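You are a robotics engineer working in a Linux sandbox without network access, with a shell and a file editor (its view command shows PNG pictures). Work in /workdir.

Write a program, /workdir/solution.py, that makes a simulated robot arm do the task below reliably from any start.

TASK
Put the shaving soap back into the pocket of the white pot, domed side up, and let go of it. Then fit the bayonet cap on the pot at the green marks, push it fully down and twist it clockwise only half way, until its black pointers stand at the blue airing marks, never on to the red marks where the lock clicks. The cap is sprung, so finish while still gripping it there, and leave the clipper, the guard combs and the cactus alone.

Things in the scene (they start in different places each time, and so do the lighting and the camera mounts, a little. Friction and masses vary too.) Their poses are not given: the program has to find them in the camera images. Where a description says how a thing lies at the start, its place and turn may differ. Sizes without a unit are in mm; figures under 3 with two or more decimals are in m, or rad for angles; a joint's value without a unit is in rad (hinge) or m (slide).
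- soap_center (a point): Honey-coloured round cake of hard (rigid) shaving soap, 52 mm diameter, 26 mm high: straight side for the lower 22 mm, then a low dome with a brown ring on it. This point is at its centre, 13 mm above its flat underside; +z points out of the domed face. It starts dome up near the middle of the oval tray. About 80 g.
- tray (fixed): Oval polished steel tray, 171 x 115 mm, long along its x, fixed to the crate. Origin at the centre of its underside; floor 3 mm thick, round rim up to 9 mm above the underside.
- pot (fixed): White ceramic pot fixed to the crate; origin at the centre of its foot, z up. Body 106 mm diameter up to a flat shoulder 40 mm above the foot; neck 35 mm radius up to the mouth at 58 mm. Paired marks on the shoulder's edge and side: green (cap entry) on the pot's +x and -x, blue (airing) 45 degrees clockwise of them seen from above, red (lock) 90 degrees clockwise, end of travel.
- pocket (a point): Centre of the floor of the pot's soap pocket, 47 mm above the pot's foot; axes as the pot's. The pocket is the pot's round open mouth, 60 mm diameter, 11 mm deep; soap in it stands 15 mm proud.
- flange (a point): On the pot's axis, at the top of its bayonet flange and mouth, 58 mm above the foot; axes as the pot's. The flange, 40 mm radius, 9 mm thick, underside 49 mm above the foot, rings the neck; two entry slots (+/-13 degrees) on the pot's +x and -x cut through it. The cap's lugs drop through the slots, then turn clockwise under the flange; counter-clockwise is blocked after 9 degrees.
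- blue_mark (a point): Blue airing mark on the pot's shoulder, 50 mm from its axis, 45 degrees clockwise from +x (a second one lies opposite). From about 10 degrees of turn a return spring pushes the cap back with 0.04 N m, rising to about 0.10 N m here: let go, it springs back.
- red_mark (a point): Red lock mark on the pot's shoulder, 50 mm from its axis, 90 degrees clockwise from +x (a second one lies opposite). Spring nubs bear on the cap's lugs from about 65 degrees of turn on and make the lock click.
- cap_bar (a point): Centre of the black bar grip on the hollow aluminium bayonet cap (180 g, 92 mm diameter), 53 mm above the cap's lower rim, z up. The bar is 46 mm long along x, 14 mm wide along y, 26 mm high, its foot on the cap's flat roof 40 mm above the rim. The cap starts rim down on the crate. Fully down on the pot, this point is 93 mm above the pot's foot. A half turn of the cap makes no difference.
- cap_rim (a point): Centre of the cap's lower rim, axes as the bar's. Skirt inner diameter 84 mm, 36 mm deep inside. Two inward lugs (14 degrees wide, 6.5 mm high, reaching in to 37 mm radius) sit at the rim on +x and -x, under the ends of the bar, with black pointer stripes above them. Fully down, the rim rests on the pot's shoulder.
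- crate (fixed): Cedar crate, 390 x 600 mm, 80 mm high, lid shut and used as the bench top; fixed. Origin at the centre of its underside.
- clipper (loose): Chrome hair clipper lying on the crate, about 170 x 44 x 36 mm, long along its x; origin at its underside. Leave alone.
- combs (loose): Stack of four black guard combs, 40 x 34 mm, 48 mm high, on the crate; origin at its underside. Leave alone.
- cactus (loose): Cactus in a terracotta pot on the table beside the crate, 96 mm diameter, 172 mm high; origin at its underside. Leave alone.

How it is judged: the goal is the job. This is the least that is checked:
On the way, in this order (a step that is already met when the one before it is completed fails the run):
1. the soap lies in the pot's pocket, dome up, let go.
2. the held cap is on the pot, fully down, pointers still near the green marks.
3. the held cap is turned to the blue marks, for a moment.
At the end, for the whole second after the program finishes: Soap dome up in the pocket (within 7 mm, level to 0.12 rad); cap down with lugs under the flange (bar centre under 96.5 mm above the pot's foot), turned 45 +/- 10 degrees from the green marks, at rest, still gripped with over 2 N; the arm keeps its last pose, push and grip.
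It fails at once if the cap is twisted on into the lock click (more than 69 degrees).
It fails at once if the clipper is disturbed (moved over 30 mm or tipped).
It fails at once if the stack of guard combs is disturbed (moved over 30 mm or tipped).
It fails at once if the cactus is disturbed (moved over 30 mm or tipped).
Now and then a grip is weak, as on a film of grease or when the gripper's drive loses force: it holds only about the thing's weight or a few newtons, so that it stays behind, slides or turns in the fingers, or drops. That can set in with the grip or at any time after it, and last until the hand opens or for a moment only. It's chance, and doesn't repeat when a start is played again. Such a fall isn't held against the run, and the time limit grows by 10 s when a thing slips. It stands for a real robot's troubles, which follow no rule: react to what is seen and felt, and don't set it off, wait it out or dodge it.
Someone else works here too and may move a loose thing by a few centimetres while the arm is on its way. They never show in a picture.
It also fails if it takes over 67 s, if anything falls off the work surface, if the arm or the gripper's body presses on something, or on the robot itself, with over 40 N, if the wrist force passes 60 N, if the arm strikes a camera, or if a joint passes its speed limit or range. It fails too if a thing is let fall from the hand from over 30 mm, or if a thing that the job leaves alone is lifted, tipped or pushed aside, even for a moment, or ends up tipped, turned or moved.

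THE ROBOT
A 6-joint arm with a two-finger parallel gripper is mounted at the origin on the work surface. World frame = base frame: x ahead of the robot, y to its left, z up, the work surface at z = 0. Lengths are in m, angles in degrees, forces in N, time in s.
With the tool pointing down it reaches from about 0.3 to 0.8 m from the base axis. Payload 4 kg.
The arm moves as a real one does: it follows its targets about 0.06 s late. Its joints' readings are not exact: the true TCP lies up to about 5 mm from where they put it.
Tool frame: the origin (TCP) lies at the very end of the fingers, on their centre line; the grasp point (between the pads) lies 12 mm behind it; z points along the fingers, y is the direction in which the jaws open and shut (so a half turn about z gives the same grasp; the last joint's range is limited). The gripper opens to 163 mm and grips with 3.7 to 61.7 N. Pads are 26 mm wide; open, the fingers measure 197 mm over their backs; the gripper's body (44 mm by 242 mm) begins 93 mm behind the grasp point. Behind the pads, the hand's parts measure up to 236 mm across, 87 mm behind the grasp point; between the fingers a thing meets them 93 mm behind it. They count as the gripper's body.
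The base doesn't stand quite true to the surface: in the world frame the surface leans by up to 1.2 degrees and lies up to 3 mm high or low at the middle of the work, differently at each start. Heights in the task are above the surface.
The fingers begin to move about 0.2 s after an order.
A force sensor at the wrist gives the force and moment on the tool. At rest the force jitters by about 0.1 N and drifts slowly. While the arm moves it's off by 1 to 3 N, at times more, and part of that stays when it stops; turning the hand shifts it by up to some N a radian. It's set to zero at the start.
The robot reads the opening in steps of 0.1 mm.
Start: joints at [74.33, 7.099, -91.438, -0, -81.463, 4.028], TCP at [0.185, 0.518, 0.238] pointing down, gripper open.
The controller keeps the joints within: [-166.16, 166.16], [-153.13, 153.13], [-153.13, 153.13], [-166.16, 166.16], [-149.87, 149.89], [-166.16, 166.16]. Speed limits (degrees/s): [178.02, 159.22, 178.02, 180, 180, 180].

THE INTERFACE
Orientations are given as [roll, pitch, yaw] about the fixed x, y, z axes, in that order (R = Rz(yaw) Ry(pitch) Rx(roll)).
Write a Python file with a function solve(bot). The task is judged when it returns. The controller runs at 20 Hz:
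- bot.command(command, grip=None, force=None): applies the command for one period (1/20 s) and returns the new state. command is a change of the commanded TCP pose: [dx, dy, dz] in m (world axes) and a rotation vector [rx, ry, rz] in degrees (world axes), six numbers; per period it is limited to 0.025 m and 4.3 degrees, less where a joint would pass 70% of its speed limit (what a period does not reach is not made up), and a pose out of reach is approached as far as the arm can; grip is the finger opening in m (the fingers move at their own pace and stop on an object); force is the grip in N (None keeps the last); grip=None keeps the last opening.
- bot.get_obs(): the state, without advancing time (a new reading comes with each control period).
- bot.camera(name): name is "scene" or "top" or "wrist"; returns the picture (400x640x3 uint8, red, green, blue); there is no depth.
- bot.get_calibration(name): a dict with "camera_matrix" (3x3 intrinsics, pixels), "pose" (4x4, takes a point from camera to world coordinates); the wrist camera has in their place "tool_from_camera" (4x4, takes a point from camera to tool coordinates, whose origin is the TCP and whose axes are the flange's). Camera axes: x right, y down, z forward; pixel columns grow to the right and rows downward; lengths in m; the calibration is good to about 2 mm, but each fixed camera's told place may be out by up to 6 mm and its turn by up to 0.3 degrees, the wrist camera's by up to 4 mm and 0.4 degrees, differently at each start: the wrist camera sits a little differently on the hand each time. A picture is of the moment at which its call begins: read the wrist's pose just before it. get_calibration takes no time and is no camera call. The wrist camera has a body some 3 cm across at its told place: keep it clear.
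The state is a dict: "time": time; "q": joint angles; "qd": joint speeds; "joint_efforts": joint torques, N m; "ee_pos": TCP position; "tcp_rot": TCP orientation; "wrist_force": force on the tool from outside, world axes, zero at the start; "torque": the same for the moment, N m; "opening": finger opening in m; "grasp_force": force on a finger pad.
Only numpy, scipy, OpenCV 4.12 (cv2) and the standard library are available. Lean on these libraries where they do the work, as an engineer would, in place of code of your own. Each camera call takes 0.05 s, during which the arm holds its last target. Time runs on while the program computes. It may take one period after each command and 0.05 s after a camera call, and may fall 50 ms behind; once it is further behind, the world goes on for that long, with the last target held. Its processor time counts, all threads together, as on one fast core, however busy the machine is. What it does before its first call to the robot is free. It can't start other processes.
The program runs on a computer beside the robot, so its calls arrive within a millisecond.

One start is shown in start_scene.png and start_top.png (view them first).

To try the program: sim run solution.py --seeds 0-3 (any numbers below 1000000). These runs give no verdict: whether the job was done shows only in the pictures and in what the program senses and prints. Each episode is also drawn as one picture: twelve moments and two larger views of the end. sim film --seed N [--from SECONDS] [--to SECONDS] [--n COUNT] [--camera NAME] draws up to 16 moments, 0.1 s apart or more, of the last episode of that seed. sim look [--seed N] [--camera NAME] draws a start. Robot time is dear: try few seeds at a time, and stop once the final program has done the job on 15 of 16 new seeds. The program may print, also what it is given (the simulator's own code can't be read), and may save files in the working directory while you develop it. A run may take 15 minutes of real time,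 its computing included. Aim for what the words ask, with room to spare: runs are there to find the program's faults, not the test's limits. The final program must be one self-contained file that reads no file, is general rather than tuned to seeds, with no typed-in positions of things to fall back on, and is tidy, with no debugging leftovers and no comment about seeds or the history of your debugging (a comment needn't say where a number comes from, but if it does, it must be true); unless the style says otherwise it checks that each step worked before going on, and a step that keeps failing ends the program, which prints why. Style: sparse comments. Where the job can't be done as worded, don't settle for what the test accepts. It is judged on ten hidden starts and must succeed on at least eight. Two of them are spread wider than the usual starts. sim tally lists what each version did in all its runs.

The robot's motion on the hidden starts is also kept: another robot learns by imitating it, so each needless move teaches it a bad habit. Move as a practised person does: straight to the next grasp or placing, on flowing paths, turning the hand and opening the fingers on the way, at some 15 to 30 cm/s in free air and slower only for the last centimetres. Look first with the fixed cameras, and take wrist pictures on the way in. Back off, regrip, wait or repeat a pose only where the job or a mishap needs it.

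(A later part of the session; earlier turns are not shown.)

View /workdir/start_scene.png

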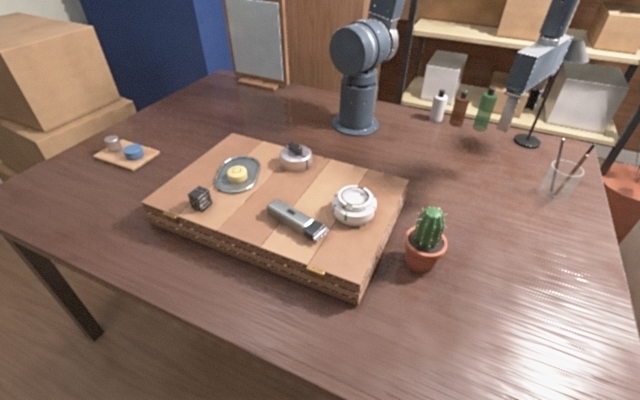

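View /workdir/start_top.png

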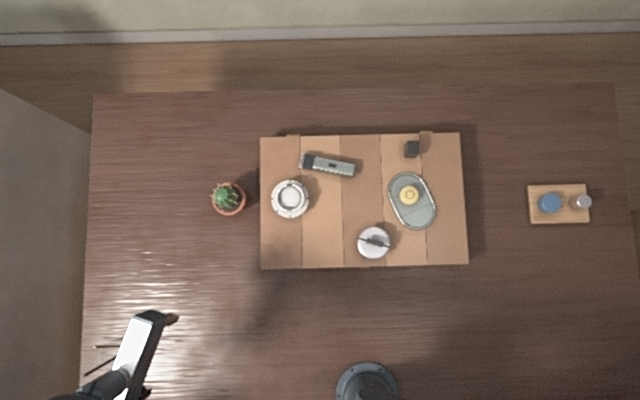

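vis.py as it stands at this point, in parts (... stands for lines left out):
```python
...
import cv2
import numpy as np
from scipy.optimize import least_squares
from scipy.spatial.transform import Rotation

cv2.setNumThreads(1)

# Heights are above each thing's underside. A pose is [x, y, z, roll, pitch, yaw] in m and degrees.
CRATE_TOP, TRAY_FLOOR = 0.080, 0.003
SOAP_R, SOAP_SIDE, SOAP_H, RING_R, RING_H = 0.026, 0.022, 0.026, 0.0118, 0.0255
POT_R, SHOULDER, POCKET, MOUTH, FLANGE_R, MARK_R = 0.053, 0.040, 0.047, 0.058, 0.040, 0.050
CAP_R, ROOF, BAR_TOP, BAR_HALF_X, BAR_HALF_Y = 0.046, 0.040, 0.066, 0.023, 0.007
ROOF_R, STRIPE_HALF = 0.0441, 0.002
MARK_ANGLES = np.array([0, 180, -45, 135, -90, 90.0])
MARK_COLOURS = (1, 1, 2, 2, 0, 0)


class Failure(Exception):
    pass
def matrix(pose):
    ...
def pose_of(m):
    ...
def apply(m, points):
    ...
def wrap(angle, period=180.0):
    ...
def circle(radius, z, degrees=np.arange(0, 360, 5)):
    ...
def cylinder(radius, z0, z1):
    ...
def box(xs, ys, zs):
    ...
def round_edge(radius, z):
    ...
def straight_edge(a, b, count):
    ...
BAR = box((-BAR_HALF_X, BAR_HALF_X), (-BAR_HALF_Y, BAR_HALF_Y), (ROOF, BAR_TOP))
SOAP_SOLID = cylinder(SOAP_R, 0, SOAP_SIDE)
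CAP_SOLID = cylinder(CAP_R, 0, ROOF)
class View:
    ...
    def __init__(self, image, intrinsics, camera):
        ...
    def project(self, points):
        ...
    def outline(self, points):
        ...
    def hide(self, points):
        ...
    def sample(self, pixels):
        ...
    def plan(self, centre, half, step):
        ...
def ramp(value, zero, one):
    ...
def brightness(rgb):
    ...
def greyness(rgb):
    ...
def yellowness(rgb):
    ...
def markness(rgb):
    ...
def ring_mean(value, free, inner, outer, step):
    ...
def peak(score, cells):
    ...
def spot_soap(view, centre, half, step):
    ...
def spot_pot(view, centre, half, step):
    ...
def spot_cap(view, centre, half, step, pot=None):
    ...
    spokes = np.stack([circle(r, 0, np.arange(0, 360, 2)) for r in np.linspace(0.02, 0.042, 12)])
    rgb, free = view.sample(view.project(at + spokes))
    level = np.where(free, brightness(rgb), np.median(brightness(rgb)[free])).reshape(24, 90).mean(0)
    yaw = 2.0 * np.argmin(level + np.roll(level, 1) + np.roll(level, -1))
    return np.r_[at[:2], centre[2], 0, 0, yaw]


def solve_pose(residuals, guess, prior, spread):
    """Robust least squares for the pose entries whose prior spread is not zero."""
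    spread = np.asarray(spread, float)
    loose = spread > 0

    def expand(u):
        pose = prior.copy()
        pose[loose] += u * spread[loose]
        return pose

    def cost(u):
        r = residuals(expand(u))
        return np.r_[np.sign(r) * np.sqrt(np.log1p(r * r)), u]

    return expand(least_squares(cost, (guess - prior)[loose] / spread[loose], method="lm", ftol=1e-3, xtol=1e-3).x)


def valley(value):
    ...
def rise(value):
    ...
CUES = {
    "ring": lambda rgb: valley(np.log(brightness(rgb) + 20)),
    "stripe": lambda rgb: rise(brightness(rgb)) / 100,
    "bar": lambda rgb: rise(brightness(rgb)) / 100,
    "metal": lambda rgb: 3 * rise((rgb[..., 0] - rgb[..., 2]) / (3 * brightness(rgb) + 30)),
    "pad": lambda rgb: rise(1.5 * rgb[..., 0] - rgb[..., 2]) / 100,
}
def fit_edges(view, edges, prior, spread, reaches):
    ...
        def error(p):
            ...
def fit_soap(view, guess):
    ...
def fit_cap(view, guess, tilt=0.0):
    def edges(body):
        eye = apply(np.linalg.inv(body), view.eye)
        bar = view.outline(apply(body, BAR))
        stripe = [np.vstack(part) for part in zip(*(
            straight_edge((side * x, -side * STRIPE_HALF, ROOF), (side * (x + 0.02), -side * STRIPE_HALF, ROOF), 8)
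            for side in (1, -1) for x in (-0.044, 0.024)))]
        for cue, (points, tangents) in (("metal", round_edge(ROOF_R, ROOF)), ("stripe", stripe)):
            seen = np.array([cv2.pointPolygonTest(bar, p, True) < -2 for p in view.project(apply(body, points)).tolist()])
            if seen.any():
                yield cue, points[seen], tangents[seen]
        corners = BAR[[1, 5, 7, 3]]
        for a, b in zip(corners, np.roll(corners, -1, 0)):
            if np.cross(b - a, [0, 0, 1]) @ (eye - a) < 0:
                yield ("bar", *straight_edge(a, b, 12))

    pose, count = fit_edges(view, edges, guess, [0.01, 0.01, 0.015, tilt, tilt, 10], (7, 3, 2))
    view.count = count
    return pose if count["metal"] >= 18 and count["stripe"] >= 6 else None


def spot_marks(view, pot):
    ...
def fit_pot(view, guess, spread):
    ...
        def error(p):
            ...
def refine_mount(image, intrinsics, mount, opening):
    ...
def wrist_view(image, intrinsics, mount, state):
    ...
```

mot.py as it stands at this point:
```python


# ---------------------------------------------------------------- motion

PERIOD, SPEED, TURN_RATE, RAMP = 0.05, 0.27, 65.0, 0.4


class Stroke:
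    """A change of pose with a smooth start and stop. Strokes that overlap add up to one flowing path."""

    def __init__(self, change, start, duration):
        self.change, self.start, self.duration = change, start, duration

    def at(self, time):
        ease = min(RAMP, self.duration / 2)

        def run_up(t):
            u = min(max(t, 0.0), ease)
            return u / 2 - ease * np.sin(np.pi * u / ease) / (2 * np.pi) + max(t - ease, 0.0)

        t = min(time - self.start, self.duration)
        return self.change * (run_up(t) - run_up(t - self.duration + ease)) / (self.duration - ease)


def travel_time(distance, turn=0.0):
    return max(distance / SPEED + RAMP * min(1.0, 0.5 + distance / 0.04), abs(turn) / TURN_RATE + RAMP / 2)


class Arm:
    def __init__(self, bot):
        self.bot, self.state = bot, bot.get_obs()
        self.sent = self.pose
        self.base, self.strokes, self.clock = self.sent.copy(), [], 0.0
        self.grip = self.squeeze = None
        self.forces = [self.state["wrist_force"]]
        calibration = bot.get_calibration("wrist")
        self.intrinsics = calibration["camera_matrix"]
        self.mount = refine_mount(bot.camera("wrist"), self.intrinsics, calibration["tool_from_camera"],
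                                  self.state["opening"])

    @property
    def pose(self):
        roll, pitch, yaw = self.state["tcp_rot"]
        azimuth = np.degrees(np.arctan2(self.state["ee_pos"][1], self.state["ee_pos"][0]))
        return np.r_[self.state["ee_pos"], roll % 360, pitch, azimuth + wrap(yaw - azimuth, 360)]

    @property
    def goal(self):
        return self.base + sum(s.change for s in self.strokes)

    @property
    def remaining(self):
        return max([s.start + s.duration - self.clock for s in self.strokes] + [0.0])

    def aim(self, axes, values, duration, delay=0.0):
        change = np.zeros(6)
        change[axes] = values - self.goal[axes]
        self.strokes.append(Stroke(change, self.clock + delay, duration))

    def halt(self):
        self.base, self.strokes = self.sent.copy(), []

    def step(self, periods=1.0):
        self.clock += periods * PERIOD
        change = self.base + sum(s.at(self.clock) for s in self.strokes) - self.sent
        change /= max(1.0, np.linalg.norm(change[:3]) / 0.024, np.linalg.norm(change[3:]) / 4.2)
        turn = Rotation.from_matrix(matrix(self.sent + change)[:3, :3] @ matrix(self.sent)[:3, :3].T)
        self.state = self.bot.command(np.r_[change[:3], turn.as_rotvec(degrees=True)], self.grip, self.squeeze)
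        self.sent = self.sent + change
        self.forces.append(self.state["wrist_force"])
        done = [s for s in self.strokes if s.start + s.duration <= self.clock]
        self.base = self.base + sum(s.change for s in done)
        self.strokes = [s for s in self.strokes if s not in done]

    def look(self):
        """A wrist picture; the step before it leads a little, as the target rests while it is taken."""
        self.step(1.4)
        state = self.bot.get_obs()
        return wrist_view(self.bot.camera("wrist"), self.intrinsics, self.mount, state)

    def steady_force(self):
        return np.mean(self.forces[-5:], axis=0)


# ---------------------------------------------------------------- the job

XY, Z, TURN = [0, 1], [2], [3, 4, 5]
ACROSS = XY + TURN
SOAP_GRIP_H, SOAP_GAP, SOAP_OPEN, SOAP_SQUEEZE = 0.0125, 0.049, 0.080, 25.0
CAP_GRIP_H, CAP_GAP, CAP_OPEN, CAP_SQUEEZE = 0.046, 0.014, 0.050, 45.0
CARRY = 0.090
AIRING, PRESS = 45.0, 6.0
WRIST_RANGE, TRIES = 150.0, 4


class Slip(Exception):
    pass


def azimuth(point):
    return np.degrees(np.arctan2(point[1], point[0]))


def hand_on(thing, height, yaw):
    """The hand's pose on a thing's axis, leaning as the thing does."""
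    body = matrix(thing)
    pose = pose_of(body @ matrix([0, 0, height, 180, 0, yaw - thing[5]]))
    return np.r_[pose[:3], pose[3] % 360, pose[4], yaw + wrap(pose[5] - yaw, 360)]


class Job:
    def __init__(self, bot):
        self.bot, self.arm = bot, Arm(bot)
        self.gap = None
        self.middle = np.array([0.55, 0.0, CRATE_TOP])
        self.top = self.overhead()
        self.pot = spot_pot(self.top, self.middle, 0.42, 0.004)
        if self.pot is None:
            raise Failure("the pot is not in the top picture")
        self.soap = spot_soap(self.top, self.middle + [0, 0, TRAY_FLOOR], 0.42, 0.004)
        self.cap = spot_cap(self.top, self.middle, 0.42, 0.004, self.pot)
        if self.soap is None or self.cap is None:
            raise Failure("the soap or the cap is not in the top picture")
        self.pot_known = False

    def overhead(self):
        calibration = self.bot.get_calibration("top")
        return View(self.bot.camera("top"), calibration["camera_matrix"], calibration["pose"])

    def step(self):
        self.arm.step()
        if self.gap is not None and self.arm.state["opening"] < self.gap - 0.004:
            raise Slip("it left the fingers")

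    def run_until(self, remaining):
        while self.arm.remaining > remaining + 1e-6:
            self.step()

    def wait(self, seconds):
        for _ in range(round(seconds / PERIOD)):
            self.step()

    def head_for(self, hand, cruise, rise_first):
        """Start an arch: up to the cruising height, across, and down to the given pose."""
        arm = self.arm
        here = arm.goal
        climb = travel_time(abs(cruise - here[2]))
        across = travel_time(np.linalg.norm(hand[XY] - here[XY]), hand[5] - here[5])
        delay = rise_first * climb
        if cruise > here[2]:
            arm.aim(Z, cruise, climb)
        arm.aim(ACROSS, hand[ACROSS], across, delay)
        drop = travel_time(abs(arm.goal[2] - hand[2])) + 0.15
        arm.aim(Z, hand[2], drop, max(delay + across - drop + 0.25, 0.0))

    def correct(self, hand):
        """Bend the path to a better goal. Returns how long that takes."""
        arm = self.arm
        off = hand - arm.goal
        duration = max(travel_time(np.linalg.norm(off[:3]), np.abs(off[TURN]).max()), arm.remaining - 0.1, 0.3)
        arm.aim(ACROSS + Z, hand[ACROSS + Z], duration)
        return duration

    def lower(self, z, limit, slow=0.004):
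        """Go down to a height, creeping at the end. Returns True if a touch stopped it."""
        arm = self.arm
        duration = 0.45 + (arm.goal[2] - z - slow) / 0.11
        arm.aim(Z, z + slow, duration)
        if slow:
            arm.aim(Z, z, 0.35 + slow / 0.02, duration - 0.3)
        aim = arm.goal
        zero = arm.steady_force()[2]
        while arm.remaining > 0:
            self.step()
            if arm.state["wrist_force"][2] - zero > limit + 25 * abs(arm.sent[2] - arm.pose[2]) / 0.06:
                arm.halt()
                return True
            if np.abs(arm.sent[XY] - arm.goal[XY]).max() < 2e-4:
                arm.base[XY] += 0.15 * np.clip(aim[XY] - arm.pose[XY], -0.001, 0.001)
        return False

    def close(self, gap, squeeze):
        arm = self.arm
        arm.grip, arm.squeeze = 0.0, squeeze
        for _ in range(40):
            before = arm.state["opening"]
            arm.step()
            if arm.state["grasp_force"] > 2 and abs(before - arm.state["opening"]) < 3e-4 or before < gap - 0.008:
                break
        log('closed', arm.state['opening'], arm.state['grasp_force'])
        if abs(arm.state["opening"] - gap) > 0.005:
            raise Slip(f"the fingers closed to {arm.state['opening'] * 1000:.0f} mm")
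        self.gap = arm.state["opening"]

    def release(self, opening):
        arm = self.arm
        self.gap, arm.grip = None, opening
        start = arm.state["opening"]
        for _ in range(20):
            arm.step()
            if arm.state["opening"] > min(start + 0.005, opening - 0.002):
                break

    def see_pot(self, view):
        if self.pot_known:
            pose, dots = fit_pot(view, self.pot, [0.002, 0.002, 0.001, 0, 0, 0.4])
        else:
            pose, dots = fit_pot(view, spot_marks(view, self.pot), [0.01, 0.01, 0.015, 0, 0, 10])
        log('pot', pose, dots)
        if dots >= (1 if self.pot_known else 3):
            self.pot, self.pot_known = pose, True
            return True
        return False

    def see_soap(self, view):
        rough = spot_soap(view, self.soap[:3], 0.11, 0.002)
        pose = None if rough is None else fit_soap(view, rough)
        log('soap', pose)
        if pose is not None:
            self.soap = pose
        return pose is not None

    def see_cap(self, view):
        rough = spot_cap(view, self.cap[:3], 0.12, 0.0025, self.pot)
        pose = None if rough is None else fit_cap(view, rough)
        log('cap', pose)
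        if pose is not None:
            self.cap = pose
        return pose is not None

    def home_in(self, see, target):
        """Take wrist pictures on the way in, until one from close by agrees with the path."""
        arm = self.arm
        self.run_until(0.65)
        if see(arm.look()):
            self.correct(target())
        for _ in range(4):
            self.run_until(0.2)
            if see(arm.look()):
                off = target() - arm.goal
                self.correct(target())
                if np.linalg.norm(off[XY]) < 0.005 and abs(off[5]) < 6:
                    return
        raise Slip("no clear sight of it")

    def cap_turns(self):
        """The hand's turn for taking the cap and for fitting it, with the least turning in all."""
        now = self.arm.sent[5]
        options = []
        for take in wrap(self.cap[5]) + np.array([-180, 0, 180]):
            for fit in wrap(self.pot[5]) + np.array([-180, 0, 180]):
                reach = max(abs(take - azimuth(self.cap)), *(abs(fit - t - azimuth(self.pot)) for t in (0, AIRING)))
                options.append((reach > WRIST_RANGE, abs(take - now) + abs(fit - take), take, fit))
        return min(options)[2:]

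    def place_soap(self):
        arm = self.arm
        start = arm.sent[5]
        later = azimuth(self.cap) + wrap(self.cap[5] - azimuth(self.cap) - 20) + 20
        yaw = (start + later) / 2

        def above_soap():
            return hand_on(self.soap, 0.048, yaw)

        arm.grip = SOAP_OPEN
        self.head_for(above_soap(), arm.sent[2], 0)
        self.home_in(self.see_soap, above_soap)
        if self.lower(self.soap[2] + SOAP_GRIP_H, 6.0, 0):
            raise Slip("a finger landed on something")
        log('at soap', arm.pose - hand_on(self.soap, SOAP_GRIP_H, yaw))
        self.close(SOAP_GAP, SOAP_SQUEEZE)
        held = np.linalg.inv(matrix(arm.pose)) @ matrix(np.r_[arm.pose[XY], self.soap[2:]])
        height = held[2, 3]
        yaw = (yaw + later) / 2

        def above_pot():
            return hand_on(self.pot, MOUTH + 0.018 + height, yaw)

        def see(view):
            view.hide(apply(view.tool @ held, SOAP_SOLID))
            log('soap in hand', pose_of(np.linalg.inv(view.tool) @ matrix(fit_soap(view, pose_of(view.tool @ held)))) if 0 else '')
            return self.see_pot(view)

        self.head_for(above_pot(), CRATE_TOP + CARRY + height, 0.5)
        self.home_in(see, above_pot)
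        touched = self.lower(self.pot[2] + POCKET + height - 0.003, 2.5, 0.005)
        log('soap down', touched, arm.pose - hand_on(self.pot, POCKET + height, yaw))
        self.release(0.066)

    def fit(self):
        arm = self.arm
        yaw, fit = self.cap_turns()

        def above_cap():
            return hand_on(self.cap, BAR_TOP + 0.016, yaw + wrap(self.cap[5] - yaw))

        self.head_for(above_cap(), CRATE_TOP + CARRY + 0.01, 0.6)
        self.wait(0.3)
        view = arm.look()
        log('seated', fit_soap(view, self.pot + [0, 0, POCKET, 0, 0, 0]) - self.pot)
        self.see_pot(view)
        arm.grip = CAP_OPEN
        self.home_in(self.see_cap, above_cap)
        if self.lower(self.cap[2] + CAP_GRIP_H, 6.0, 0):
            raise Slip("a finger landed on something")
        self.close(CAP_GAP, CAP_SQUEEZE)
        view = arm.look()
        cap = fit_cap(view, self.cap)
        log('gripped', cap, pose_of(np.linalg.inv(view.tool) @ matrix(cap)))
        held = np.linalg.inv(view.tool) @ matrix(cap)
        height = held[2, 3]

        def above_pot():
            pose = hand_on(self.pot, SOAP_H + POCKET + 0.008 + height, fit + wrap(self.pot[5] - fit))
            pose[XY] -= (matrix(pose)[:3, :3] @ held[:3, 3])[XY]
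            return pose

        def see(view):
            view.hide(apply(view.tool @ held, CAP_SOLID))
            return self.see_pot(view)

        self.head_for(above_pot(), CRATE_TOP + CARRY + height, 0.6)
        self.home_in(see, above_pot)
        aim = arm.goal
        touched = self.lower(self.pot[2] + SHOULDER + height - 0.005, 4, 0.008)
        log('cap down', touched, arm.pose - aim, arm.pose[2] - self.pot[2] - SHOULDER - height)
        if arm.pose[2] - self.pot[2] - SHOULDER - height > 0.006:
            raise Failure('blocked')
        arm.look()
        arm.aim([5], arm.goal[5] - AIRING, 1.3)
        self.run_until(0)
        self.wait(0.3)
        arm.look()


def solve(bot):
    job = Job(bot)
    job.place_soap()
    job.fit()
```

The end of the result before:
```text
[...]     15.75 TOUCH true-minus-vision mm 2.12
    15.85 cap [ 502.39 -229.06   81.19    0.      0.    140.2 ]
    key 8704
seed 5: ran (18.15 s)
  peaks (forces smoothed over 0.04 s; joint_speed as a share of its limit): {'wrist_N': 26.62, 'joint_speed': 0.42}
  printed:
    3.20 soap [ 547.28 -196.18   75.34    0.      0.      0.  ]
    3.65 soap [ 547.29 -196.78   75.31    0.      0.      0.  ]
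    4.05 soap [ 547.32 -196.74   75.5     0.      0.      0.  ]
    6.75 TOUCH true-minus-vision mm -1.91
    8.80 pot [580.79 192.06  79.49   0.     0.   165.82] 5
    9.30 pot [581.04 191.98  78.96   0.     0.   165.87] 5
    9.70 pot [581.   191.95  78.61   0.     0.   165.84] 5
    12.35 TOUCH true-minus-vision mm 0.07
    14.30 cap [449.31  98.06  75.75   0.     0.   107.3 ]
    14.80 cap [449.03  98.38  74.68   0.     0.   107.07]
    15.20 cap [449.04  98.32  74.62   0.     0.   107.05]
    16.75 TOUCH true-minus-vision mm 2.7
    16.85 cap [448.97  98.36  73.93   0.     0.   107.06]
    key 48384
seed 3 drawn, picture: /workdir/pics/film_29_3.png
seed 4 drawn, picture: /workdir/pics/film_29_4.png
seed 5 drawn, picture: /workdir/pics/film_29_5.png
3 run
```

```bash
cd /workdir; python3 - <<'E'
s=open('vis.py').read()
s=s.replace("0.0118, 0.0255","0.01185, 0.0265").replace("0.0441, 0.002","0.0437, 0.002")
s=s.replace('''    return pose if count["metal"] >= 18 and count["stripe"] >= 6 else None
''','''    return (pose, sum(count.values())) if count["metal"] >= 18 and count["stripe"] >= 6 else (None, 0)
''')
s=s.replace('''def solve_pose(''','''def spot_obstacles(view, centre, half, step):
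    """Places covered by grey things smaller than the tray."""
    rgb, _, cells = view.plan(centre + [0, 0, 0.03], half, step)
    grey = cv2.morphologyEx((greyness(rgb) > 0.6).astype(np.uint8), cv2.MORPH_OPEN, np.ones((3, 3)))
    _, labels, stats, _ = cv2.connectedComponentsWithStats(grey, connectivity=4)
    area = stats[labels, cv2.CC_STAT_AREA] * step ** 2
    return cells[(area > 0.0008) & (area < 0.012)]


def solve_pose(''')
open('vis.py','w').write(s)
m=open('mot.py').read()
m=m[:m.index("# ---------------------------------------------------------------- the job")]
m=m.replace('''    def halt(self):
        self.base, self.strokes = self.sent.copy(), []
''','''    def halt(self):
        self.base, self.strokes = self.sent.copy(), []

    def brake(self):
        self.halt()
        rate = self.last_change
        for share in (0.8, 0.55, 0.3, 0.1):
            self.base += share * rate
            self.step()
''').replace("self.sent = self.sent + change\n","self.sent, self.last_change = self.sent + change, change\n").replace("        self.grip = self.squeeze = None\n","        self.last_change = np.zeros(6)\n        self.grip = self.squeeze = None\n")
m=m.replace("self.forces[-5:]","self.forces[-6:]")
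m+='''# ---------------------------------------------------------------- the job

XY, Z, TURN = [0, 1], [2], [3, 4, 5]
ACROSS, ALL = XY + TURN, XY + Z + TURN
SOAP_GRIP_H, SOAP_GAP, SOAP_OPEN, SOAP_SQUEEZE = 0.013, 0.051, 0.080, 25.0
CAP_GRIP_H, CAP_GAP, CAP_OPEN, CAP_SQUEEZE = 0.046, 0.014, 0.050, 40.0
CARRY = 0.088
AIRING, PRESS, JAM_TORQUE = 45.0, 8.0, 0.7
STIFFNESS, CREEP = 15000.0, 0.010
WRIST_RANGE, TRIES = 150.0, 5
SEARCH = [(0, 0, 0), (2, 0, 0), (-2, 0, 0), (0, 2, 0), (0, -2, 0), (4, 0, 0), (-4, 0, 0)]  # mm along and across the bar


class Mishap(Exception):
    """A step went wrong in a way that a new grasp can mend."""


def azimuth(point):
    return np.degrees(np.arctan2(point[1], point[0]))


def hand_on(thing, height, yaw, held=(0, 0)):
    """The hand's pose on a thing's axis, leaning as it does; `held` is the load's offset in the hand."""
    pose = pose_of(matrix(thing) @ matrix([0, 0, height, 180, 0, yaw - thing[5]]) @ matrix([-held[0], -held[1], 0, 0, 0, 0]))
    return np.r_[pose[:3], pose[3] % 360, pose[4], yaw + wrap(pose[5] - yaw, 360)]


def in_hand(view, pose):
    return apply(np.linalg.inv(view.tool), pose[:3])


class Job:
    def __init__(self, bot):
        self.bot, self.arm = bot, Arm(bot)
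        self.home = self.arm.pose
        self.gap = None  # the opening while something is held
        self.pot_known = False
        self.area = np.array([0.55, 0.0, CRATE_TOP]), 0.42, 0.004
        top = self.overhead()
        self.pot = spot_pot(top, *self.area)
        self.soap = spot_soap(top, *self.area)
        self.cap = spot_cap(top, *self.area, self.pot)
        self.obstacles = spot_obstacles(top, *self.area)
        self.cap_upset = False
        for name in ("pot", "soap", "cap"):
            if getattr(self, name) is None:
                raise Failure(f"the {name} is not in the top picture")

    # ---- seeing

    def overhead(self):
        calibration = self.bot.get_calibration("top")
        return View(self.bot.camera("top"), calibration["camera_matrix"], calibration["pose"])

    def see_pot(self, view):
        if self.pot_known:
            pose, dots = fit_pot(view, self.pot, [0.002, 0.002, 0.001, 0, 0, 0.4])
            good = dots >= 1
        else:
            pose, dots = fit_pot(view, spot_marks(view, self.pot), [0.01, 0.01, 0.01, 0, 0, 10])
            moved = np.linalg.norm(pose[:3] - self.pot[:3])
            good = dots >= 3 or dots == 2 and moved < 0.02
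            self.pot_known = dots >= 3 or good and moved < 0.002 and abs(wrap(pose[5] - self.pot[5])) < 1.5
        log('pot', pose, dots)
        if good:
            self.pot = pose
        return self.pot_known

    def see_soap(self, view):
        rough = spot_soap(view, self.soap[:3], 0.12, 0.002)
        pose = None if rough is None else fit_soap(view, rough)
        log('soap', pose)
        if pose is not None:
            self.soap = pose
        return pose is not None

    def see_cap(self, view):
        if self.cap_upset:
            pose = self.upset_cap(view)
        else:
            rough = spot_cap(view, self.cap[:3], 0.12, 0.0025, self.pot)
            pose = None if rough is None else fit_cap(view, rough)[0]
        log('cap', pose)
        if pose is not None:
            self.cap = pose
        return pose is not None

    def upset_cap(self, view):
        """After a mishap the cap may lie on the crate or on the pot, level or askew."""
        fits = [(None, 0)]
        for z in (0, SHOULDER, MOUTH) if self.near_pot(self.cap, 0.13) else (0,):
            rough = spot_cap(view, np.r_[self.cap[XY], self.pot[2] + z], 0.12, 0.0025)
            if rough is not None:
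                fits.append(fit_cap(view, rough, tilt=15.0))
        pose = max(fits, key=lambda fit: fit[1])[0]
        if pose is not None and np.hypot(*pose[3:5]) < 4.5:
            return fit_cap(view, pose * [1, 1, 1, 0, 0, 1])[0]
        return pose

    def near_pot(self, pose, distance):
        return np.linalg.norm(pose[XY] - self.pot[XY]) < distance

    def soap_seated(self):
        return self.near_pot(self.soap, 0.006) and abs(self.soap[2] - self.pot[2] - POCKET) < 0.004

    def cap_seated(self, pose):
        return self.near_pot(pose, 0.007) and pose[2] - self.pot[2] - SHOULDER < 0.009

    # ---- moving

    def step(self):
        self.arm.step()
        if self.gap is not None and self.arm.state["opening"] < self.gap - 0.006:
            raise Mishap("it slipped out of the fingers")

    def run_until(self, remaining):
        while self.arm.remaining > remaining + 1e-6:
            self.step()

    def wait(self, seconds):
        for _ in range(round(seconds / PERIOD)):
            self.step()

    def head_for(self, hand, cruise):
        """Start an arch: up to the cruising height, across, and down to the given pose."""
        arm = self.arm
        here = arm.goal
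        distance = np.linalg.norm(hand[XY] - here[XY])
        rise = max(cruise if distance > 0.03 else 0.0, hand[2], here[2]) - here[2]
        climb = travel_time(rise) if rise > 0 else 0.0
        across = travel_time(distance, np.abs(hand - here)[TURN].max())
        drop = travel_time(here[2] + rise - hand[2]) + 0.15
        arm.aim(Z, here[2] + rise, max(climb, PERIOD))
        arm.aim(ACROSS, hand[ACROSS], across, 0.55 * climb)
        arm.aim(Z, hand[2], drop, max(0.55 * climb + across - drop + 0.25, 0.0))

    def home_in(self, see, target):
        """Take wrist pictures on the way in and bend the path, until one from close by agrees with it."""
        arm = self.arm
        for remaining in (0.7, 0.2, 0.2, 0.1, 0.0):
            self.run_until(remaining)
            seen = see(arm.look())
            off = target() - arm.goal
            needed = travel_time(np.linalg.norm(off[:3]), np.abs(off[TURN]).max())
            arm.aim(ALL, target(), max(needed, arm.remaining - 0.1, 0.3))
            if seen and remaining < 0.5 and np.linalg.norm(off[XY]) < 0.005 and abs(off[5]) < 6:
                return True
        return False

    def lower(self, hand, speed, touch, creep=0.0):
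        """Go down to a pose, then creep on by up to `creep`. Returns True if a touch stopped it."""
        arm = self.arm
        duration = RAMP + max(arm.goal[2] - hand[2], 0.0) / speed
        arm.aim(ALL, hand, duration)
        self.unloaded = arm.steady_force()
        while arm.remaining > 0 or arm.sent[2] > hand[2] - creep + 1e-4:
            if creep and arm.remaining < 0.2:
                arm.base[2] -= CREEP * PERIOD
            self.step()
            # The force reading is the less exact the faster the arm moves.
            if arm.state["wrist_force"][2] - self.unloaded[2] > touch + 600 * abs(arm.last_change[2]):
                arm.halt()
                arm.base[2] -= 1.2 * arm.last_change[2]
                return True
            if np.abs(arm.sent - arm.goal)[XY].max() < 3e-4:
                arm.base[XY] += 0.1 * np.clip(hand[XY] - arm.pose[XY], -0.001, 0.001)
        return False

    def grasp(self, hand, gap, squeeze):
        arm = self.arm
        if self.lower(hand, 0.11, 5.0):
            raise Mishap("a finger landed on something")
        arm.grip, arm.squeeze = 0.0, squeeze
        firm = 0
        for _ in range(30):
            before = arm.state["opening"]
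            arm.step()
            still = abs(before - arm.state["opening"]) < 3e-4
            firm = firm + 1 if still and arm.state["grasp_force"] > 1 else 0
            if firm and arm.state["grasp_force"] > squeeze / 2 or firm > 5 or before < gap - 0.008:
                break
        log('closed', arm.state['opening'], arm.state['grasp_force'], arm.pose - hand)
        if abs(arm.state["opening"] - gap) > 0.004 or arm.state["grasp_force"] < squeeze / 2:
            raise Mishap(f"poor grasp: {arm.state['opening'] * 1000:.0f} mm, {arm.state['grasp_force']:.0f} N")
        self.gap = arm.state["opening"]

    def release(self, opening):
        arm = self.arm
        self.gap, arm.grip = None, opening
        clear = min(arm.state["opening"] + 0.005, opening - 0.002)
        for _ in range(20):
            arm.step()
            if arm.state["opening"] > clear:
                return
        raise Failure("the fingers do not open")

    def regain(self, name, opening, see, spot):
        """After a mishap: open the hand, lift it clear and find the thing again."""
        arm = self.arm
        arm.grip = opening
        arm.brake()
        self.release(opening)
        arm.aim(Z, arm.goal[2] + 0.036, 0.6)
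        self.run_until(0.1)
        if see(arm.look()):
            return
        rough = spot(arm.look(), np.r_[arm.pose[XY], self.pot[2]], 0.2, 0.004)
        if rough is None:
            self.head_for(self.home, self.home[2])
            self.run_until(0)
            rough = spot(self.overhead(), *self.area)
        if rough is None:
            raise Failure(f"the {name} is lost")
        setattr(self, name, rough)

    def carried(self, name, held):
        """Note where the load is now, in case it is dropped."""
        setattr(self, name, np.r_[self.arm.pose[XY], self.pot[2], 0, 0, self.arm.pose[5]])

    # ---- the soap

    def soap_turn(self, wanted):
        """The turn nearest to the wanted one at which the open fingers are clear of other things."""
        for yaw in wanted + np.array(sorted(range(-90, 90, 15), key=abs)):
            x, y, _ = np.abs(apply(np.linalg.inv(matrix(np.r_[self.soap[:3], 0, 0, yaw])), self.obstacles)).T
            if not ((x < 0.022) & (y < SOAP_OPEN / 2 + 0.024)).any() and abs(yaw - azimuth(self.soap)) < WRIST_RANGE:
                return yaw
        return wanted

    def place_soap(self):
        arm = self.arm
        later = azimuth(self.cap) + 20 + wrap(self.cap[5] - azimuth(self.cap) - 20)
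        far = np.linalg.norm(self.soap[XY] - arm.sent[XY]) > 0.15
        yaw = self.soap_turn((arm.sent[5] + later) / 2 if far else arm.sent[5])

        def above_soap():
            return hand_on(self.soap, SOAP_H + 0.022, yaw)

        arm.grip = SOAP_OPEN
        self.head_for(above_soap(), CRATE_TOP + CARRY)
        if not self.home_in(self.see_soap, above_soap):
            raise Mishap("the soap is not seen lying dome up")
        if self.soap_seated():
            return self.leave_soap()
        self.grasp(hand_on(self.soap, SOAP_GRIP_H, yaw), SOAP_GAP, SOAP_SQUEEZE)
        held = np.array([0, 0, arm.pose[2] - self.soap[2]])
        yaw = (yaw + later) / 2

        def over_pot(height):
            return hand_on(self.pot, height + held[2], yaw, held)

        def see(view):
            pose = fit_soap(view, np.r_[apply(view.tool, held), 0, 0, 0])
            if pose is not None:
                log('soap in hand', in_hand(view, pose) * 1e3, held * 1e3)
                held[:] = in_hand(view, pose)
            view.hide(apply(view.tool, held) + SOAP_SOLID)
            return self.see_pot(view)

        self.head_for(over_pot(MOUTH + 0.014), max(self.soap[2] - POCKET, CRATE_TOP) + CARRY + held[2])
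        if not self.home_in(see, lambda: over_pot(MOUTH + 0.014)):
            raise Failure("the marks on the pot cannot be made out")
        touched = self.lower(over_pot(POCKET + 0.0035), 0.07, 2.5, creep=0.008)
        log('soap down', touched, arm.pose - over_pot(POCKET))
        self.release(0.066)
        self.leave_soap()

    def leave_soap(self):
        """Set off for the cap and check the soap on the way up."""
        self.soap = self.pot + [0, 0, POCKET, 0, 0, 0]
        self.head_for_cap()
        for _ in range(2):
            self.wait(0.25)
            view = self.arm.look()
            seen = self.see_soap(view)
            view.hide(self.soap[:3] + SOAP_SOLID)
            self.see_pot(view)
            if seen and self.soap_seated():
                return
        raise Mishap("the soap is not seated in the pocket")

    # ---- the cap

    def turns(self):
        """The hand's turns for taking the cap and for fitting it, with the least turning in all."""
        options = []
        for take in wrap(self.cap[5]) + np.array([-180, 0, 180]):
            for fit in wrap(self.pot[5]) + np.array([-180, 0, 180]):
                reach = max(abs(take - azimuth(self.cap)), *(abs(fit - t - azimuth(self.pot)) for t in (0, AIRING)))
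                options.append((reach > WRIST_RANGE, abs(take - self.arm.sent[5]) + abs(fit - take), take, fit))
        return min(options)[2:]

    def on_cap(self, height):
        return hand_on(self.cap, height, self.take + wrap(self.cap[5] - self.take))

    def head_for_cap(self):
        self.take, self.fit = self.turns()
        self.head_for(self.on_cap(BAR_TOP + 0.016), self.pot[2] + CARRY + 0.008)

    def fit_cap(self):
        arm = self.arm
        arm.grip = CAP_OPEN
        if self.cap_upset:
            self.head_for_cap()
        if not self.home_in(self.see_cap, lambda: self.on_cap(BAR_TOP + 0.016)):
            raise Mishap("the cap is not seen lying rim down")
        self.grasp(self.on_cap(CAP_GRIP_H), CAP_GAP, CAP_SQUEEZE)
        self.held = apply(np.linalg.inv(matrix(arm.pose)), self.cap[:3]) * [1, 0, 1]
        self.fit += wrap(self.pot[5] - self.fit)
        if self.cap_seated(self.cap):
            self.unloaded = arm.steady_force()
        else:
            self.carry_cap()
            self.seat_cap()
        self.twist()

    def held_cap(self, view):
        """Where the picture puts the cap's rim centre in the hand, or None."""
        pose, count = fit_cap(view, pose_of(view.tool @ matrix(np.r_[self.held, 180, 0, 0])))
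        log('cap in hand', None if pose is None else (in_hand(view, pose) * 1e3, round(wrap(pose[5] - pose_of(view.tool)[5]), 1)), count, self.held * 1e3)
        return None if pose is None else in_hand(view, pose)

    def over_pot(self, height, turn=0.0, shift=0.0):
        return hand_on(self.pot, height + self.held[2], self.fit - turn, self.held + shift)

    def carry_cap(self):
        self.head_for(self.over_pot(MOUTH + 0.012), self.pot[2] + CARRY + self.held[2])
        first = self.held_cap(self.arm.look())
        gripped = self.held

        def see(view):
            now = self.held_cap(view)
            if first is not None and now is not None:
                slid = (np.abs(now - first) > [0.002, 0.002, 0.005]).any()
                self.held = gripped + slid * (now - first) * [1, 0, 1]
            view.hide(apply(view.tool @ matrix(np.r_[self.held, 180, 0, 0]), CAP_SOLID))
            return self.see_pot(view)

        self.home_in(see, lambda: self.over_pot(MOUTH + 0.012))

    def seat_cap(self):
        arm = self.arm
        for n, shift in enumerate(1e-3 * np.array(SEARCH)):
            if n:
                arm.aim(Z, arm.goal[2] + 0.004, 0.3)
                arm.aim(XY, self.over_pot(0, shift=shift)[XY], 0.3, 0.15)
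                self.run_until(0)
            touched = self.lower(self.over_pot(SHOULDER + 0.004, shift=shift), 0.02 if n else 0.045, 3.5, creep=0.016)
            log('cap down', touched, arm.pose - self.over_pot(SHOULDER))
            if self.cap_seated(apply(matrix(arm.pose), self.held + shift)):
                self.held = self.held + shift
                return
        raise Mishap("the lugs do not drop through the slots")

    def bear_down(self):
        """One period of pressing the cap down, giving way to large side forces. Returns the press."""
        arm = self.arm
        force = arm.state["wrist_force"] - self.unloaded
        excess = np.r_[force[XY] - np.clip(force[XY], -5, 5), force[2] - PRESS]
        arm.base[:3] += np.clip(0.3 * excess / STIFFNESS, -0.0005, 0.0005)
        self.step()
        return force[2]

    def twist(self):
        arm = self.arm
        if not any(self.bear_down() > PRESS / 2 for _ in range(40)):
            raise Mishap("the cap does not bear on the pot")
        torque = arm.state["torque"][2]
        turn = arm.goal[5] - (self.fit - AIRING)
        goal = arm.goal + self.over_pot(0, AIRING) - self.over_pot(0, AIRING - turn)
        arm.aim(XY + [5], goal[XY + [5]], RAMP + abs(turn) / 55)
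        for _ in range(round((arm.remaining + 0.2) / PERIOD)):
            self.bear_down()
            if arm.state["opening"] > self.gap + 0.003:
                raise Mishap("the cap turns in the fingers")
            if abs(arm.state["torque"][2] - torque) > JAM_TORQUE:
                raise Mishap("the cap jams")
        view = arm.look()
        self.held_cap(view)
        rim = pose_of(view.tool @ matrix(np.r_[self.held, 180, 0, 0]))
        seen = fit_cap(view, rim)[0]
        turned = wrap(self.pot[5] - (rim if seen is None else seen)[5])
        state = self.bot.get_obs()
        log('end', turned, rim - self.pot, None if seen is None else seen - self.pot, state['wrist_force'] - self.unloaded, state['torque'][2] - torque, state['opening'], state['grasp_force'])
        if state["grasp_force"] < CAP_SQUEEZE / 2 or abs(state["opening"] - self.gap) > 0.0015:
            raise Mishap("the grip on the cap is weak")
        if abs(turned - AIRING) > 5 or not self.cap_seated(rim):
            raise Mishap(f"the cap is not down at the blue marks (turned {turned:.0f} degrees)")
        print(f"done: the cap is held {turned:.0f} degrees from the green marks")

    # ---- the whole

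    def persist(self, name, work, opening, see, spot):
        for attempt in range(TRIES):
            try:
                if attempt:
                    self.regain(name, opening, see, spot)
                return work()
            except Mishap as mishap:
                print(f"{name}: {mishap}")
                log('mishap')
                if self.gap is not None:
                    setattr(self, name, np.r_[self.arm.pose[XY], self.pot[2], 0, 0, 0])
                self.cap_upset = name == "cap"
        raise Failure(f"the {name} failed {TRIES} times")

    def run(self):
        self.persist("soap", self.place_soap, SOAP_OPEN, self.see_soap, spot_soap)
        self.persist("cap", self.fit_cap, CAP_OPEN, self.see_cap, spot_cap)


def solve(bot):
    try:
        Job(bot).run()
    except Failure as failure:
        print(f"stopped: {failure}")
'''
a=m.index("    def carried(");b=m.index("    # ---- the soap")
m=m[:a]+m[b:]
open('mot.py','w').write(m)
E
cat vis.py mot.py dev_tail.py > dev.py; sim run dev.py --seeds 2-5
```

```text
seed 2: ran (15.8 s)
  peaks (forces smoothed over 0.04 s; joint_speed as a share of its limit): {'wrist_N': 13.19, 'joint_speed': 0.3}; upsets: ['cap was moved 19 mm at 5.9 s']
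  printed:
    1.70 soap [449.18 205.06  80.12   0.     0.     0.  ]
    2.25 soap [448.4  205.71  80.88   0.     0.     0.  ]
    3.45 closed 0.051336 24.99755948781967 [-0.99 -0.06 -0.52 -0.01  0.07  0.  ]
    4.90 soap in hand [ 0.75 -0.04 12.45] [ 0.    0.   12.48]
    4.90 pot [582.05 -24.21  74.49   0.     0.   152.48] 2
    5.45 soap in hand [ 0.89 -0.13 12.25] [ 0.75 -0.04 12.45]
    5.45 pot [581.14 -23.18  74.6    0.     0.   152.73] 3
    6.50 soap down True [ 0.27  0.52  0.5   0.01 -0.14  0.04]
    7.15 soap [581.42 -22.73 122.48   0.     0.     0.  ]
    7.15 pot [581.16 -23.23  74.83   0.     0.   152.71] 3
    7.95 cap [ 593.11 -224.72   72.2     0.      0.    150.87]
    8.45 cap [ 593.16 -224.26   71.85    0.      0.    150.9 ]
    9.70 closed 0.013888000000000001 39.903990626335144 [-0.14  0.79  0.1   0.01 -0.02  0.01]
    9.80 cap in hand (array([ 0.75, -0.98, 44.14]), np.float64(-1.0)) 55 [ 0.49  0.   46.1 ]
    10.95 cap in hand (array([ 0.74, -0.84, 45.69]), np.float64(-1.2)) 52 [ 0.49  0.   46.1 ]
    10.95 pot [581.03 -21.99  75.08   0.     0.   152.69] 2
    11.50 cap in hand (array([ 0.56, -1.  , 44.88]), np.float64(-1.4)) 54 [ 0.49  0.   46.1 ]
    11.50 pot [581.37 -23.1   75.05   0.     0.   152.66] 2
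    12.95 cap down True [ 0.04 -0.38 -0.74 -0.02 -0.11  0.01]
    14.50 cap in hand (array([ 0.36, -0.78, 45.21]), np.float64(-0.8)) 43 [ 0.49  0.   46.1 ]
    14.50 end 45.665661422545895 [  -0.1    -1.05   39.31    0.05   -0.14 -224.89] [   0.6    -0.68   40.2     0.05   -0.14 -225.67] [-1.7  -0.96 12.38] 0.13573684848231657 0.013888000000000001 39.957683086395264
    done: the cap is held 46 degrees from the green marks
    key 15648
seed 3: stopped at 7.81 s: the force at the wrist passed 60 N (7.81 s)
  peaks (forces smoothed over 0.04 s; joint_speed as a share of its limit): {'wrist_N': 60.15, 'joint_speed': 0.24}; upsets: ['cap was moved 25 mm at 1.7 s']
  printed:
    2.65 soap [505.31 -61.09  74.61   0.     0.     0.  ]
    3.20 soap [505.46 -61.51  75.23   0.     0.     0.  ]
    4.40 closed 0.051336 24.997664988040924 [-0.92  0.44 -0.47  0.15 -0.06  0.02]
    5.45 soap in hand [-0.03 -0.33 12.37] [ 0.    0.   12.53]
    5.45 pot [ 512. -202.   80.    0.    0.  146.] 0
    6.00 soap in hand [-0.06 -0.22 12.82] [-0.03 -0.33 12.37]
    6.00 pot [ 491.61 -214.12   72.73    0.      0.      6.06] 4
    6.25 soap in hand [-0.08 -0.17 12.8 ] [-0.06 -0.22 12.82]
    6.25 pot [ 491.59 -214.14   72.66    0.      0.      6.02] 4
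    7.50 soap down True [ 0.19  0.51 -1.85 -0.   -0.1   0.1 ]
seed 4: ran (33.26 s, 0.16 s of it while the program computed)
  peaks (forces smoothed over 0.04 s; joint_speed as a share of its limit): {'wrist_N': 14.05, 'joint_speed': 0.57}
  printed:
    2.35 soap [683.19 199.77  81.58   0.     0.     0.  ]
    2.90 soap [683.81 199.31  82.71   0.     0.     0.  ]
    4.10 closed 0.051212 25.00031590461731 [-0.21  0.11  0.06  0.01 -0.03 -0.02]
    5.65 soap in hand [ 0.29 -0.12 18.38] [ 0.    0.   13.06]
    5.65 pot [558.96 -63.57  81.64   0.     0.   152.07] 3
    6.20 soap in hand [ 0.11 -0.06 18.64] [ 0.29 -0.12 18.38]
    6.20 pot [558.96 -63.37  81.76   0.     0.   151.96] 3
    7.30 soap down True [ 0.25  0.01 -0.29  0.   -0.14 -0.03]
    7.95 soap [559.87 -63.19 129.39   0.     0.     0.  ]
    7.95 pot [559.02 -63.35  81.82   0.     0.   151.82] 3
    8.65 cap [ 504.35 -227.5    85.89    0.      0.    138.94]
    9.15 cap [ 503.83 -229.09   84.9     0.      0.    140.15]
    10.40 closed 0.013764 39.97478485107422 [-0.8  -0.18 -0.33 -0.06  0.02  0.02]
    10.50 cap in hand (array([ 0.15, -0.38, 44.38]), np.float64(0.1)) 49 [ 0.52 -0.   45.67]
    11.55 cap in hand (array([ 0.16, -1.03, 45.7 ]), np.float64(-1.2)) 52 [ 0.52 -0.   45.67]
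    11.55 pot [558.53 -63.07  81.83   0.     0.   151.82] 1
    12.10 cap in hand (array([-0.15, -1.16, 45.97]), np.float64(-1.5)) 45 [ 0.52 -0.   45.67]
    12.10 pot [558.99 -63.32  81.83   0.     0.   151.82] 1
    13.30 cap down True [ 0.2  -0.24  1.77  0.01 -0.12 -0.  ]
    14.85 cap in hand (array([-0.45, -0.74, 46.65]), np.float64(-0.8)) 39 [ 0.52  0.   45.67]
    14.85 end 45.83569470430564 [   0.14   -0.54   41.72    0.1    -0.09 -225.  ] [   0.57    0.6    40.73    0.1    -0.09 -225.84] [3.02 0.18 2.2 ] 0.13123439143140017 0.014012 10.829097479581833
    cap: the grip on the cap is weak
    14.85 mishap
    15.75 cap [566.64 -73.34 144.35  -0.     0.   149.63]
    16.55 cap [570.12 -70.75 148.39   0.    -0.   147.65]
    17.10 cap [559.37 -64.01 120.89   0.    -0.   147.44]
    17.55 cap [562.69 -59.21 140.69  -1.51 -19.4  141.95]
    18.10 cap [560.9  -64.41 122.25  -0.     0.   146.81]
    18.75 cap [570.39 -66.46 145.26   0.     0.   145.02]
    cap: the cap is not seen lying rim down
    18.75 mishap
    19.60 cap [559.25 -64.05 120.73   0.    -0.   147.72]
    19.70 cap [559.24 -63.97 120.67   0.    -0.   147.72]
    20.25 cap [563.12 -58.76 140.06  -1.83 -17.82 141.86]
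    20.70 cap [560.6  -64.06 122.58  -0.    -0.   146.85]
    21.25 cap [569.88 -66.33 143.8   -0.     0.   144.91]
    21.85 cap [559.36 -64.1  120.8    0.    -0.   147.63]
    cap: the cap is not seen lying rim down
    21.85 mishap
    22.70 cap [559.35 -63.98 121.27   0.    -0.   147.57]
    22.90 cap [559.32 -63.92 121.29   0.    -0.   147.61]
    23.40 cap [571.49 -67.01 146.09   0.     0.   145.2 ]
    23.85 cap [559.49 -64.06 121.17   0.    -0.   147.38]
    24.40 cap [571.24 -67.08 145.04   0.     0.   145.38]
    25.00 cap [559.16 -64.08 120.38   0.    -0.   147.52]
    cap: the cap is not seen lying rim down
    25.00 mishap
    25.85 cap [559.4  -64.01 121.18   0.    -0.   147.55]
    26.05 cap [559.43 -63.96 121.29   0.    -0.   147.54]
    26.60 cap [571.5  -63.11 142.73 -10.47  -0.15 151.4 ]
    27.06 cap [570.49 -70.36 147.52   0.    -0.   147.74]
    27.46 cap [559.31 -63.96 120.94   0.    -0.   147.48]
    28.16 cap [559.2  -64.07 120.     0.    -0.   147.67]
    29.41 closed 0.013888000000000001 39.96550440788269 [-0.47  0.22 -0.09 -0.07 -0.01  0.03]
    31.91 cap in hand (array([ 0.82, -0.36, 44.1 ]), np.float64(-0.5)) 44 [ 0.5  -0.   45.91]
    31.91 end 45.41236082955635 [   1.88   -1.46   38.24    0.2    -0.19 -224.87] [   2.31   -1.65   40.05    0.2    -0.19 -225.41] [-1.37 -1.16  9.64] 0.2880648428183502 0.013888000000000001 40.210665464401245
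    done: the cap is held 45 degrees from the green marks
    key 8704
seed 5: ran (17.6 s)
  peaks (forces smoothed over 0.04 s; joint_speed as a share of its limit): {'wrist_N': 12.47, 'joint_speed': 0.43}
  printed:
    3.15 soap [ 547.05 -196.46   72.94    0.      0.      0.  ]
    3.65 soap [ 546.89 -197.02   73.27    0.      0.      0.  ]
    4.85 closed 0.051336 25.000479519367218 [-1.11  0.23 -1.09  0.15 -0.07 -0.03]
    6.75 soap in hand [-0.35 -0.16 11.42] [ 0.    0.   11.91]
    6.75 pot [580.06 192.32  78.76   0.     0.   165.58] 6
    7.30 soap in hand [-0.51 -0.09 11.75] [-0.35 -0.16 11.42]
    7.30 pot [580.32 192.    78.83   0.     0.   165.61] 3
    8.45 soap down True [ 0.23 -0.62 -1.09 -0.01 -0.04  0.01]
    9.10 soap [580.78 191.73 124.52   0.     0.     0.  ]
    9.10 pot [580.3  191.9   78.92   0.     0.   165.59] 3
    9.75 cap [449.2  100.24  78.14   0.     0.   108.11]
    10.30 cap [448.39  99.33  75.56   0.     0.   106.78]
    11.55 closed 0.013888000000000001 39.99273955821991 [-0.67 -0.06 -0.88  0.14 -0.03  0.  ]
    11.65 cap in hand (array([ 0.32, -0.04, 40.67]), np.float64(0.5)) 53 [-0.16  0.   45.12]
    12.75 cap in hand (array([-0.13, -0.04, 44.99]), np.float64(-0.1)) 55 [-0.16  0.   45.12]
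    12.75 pot [579.69 192.29  78.87   0.     0.   165.63] 2
    13.30 cap in hand (array([-0.19,  0.18, 44.6 ]), np.float64(0.0)) 55 [-0.16  0.   45.12]
    13.30 pot [579.89 191.68  78.86   0.     0.   165.65] 1
    14.75 cap down True [ 0.2  -0.54 -1.47 -0.02 -0.03  0.01]
    16.30 cap in hand (array([ 0.83,  0.55, 43.  ]), np.float64(1.0)) 42 [-0.16  0.   45.12]
    16.30 end 44.06970913021533 [  0.67  -0.39  37.87  -0.09  -0.02 -45.04] [  0.65   0.74  39.99  -0.09  -0.02 -44.07] [-1.09 -0.51 10.42] 0.18949727891481094 0.013888000000000001 40.00073969364166
    done: the cap is held 44 degrees from the green marks
    key 48384
seed 2 drawn, picture: /workdir/pics/film_33_2.png
seed 3 drawn, picture: /workdir/pics/film_33_3.png
seed 4 drawn, picture: /workdir/pics/film_33_4.png
seed 5 drawn, picture: /workdir/pics/film_33_5.png
4 run
```

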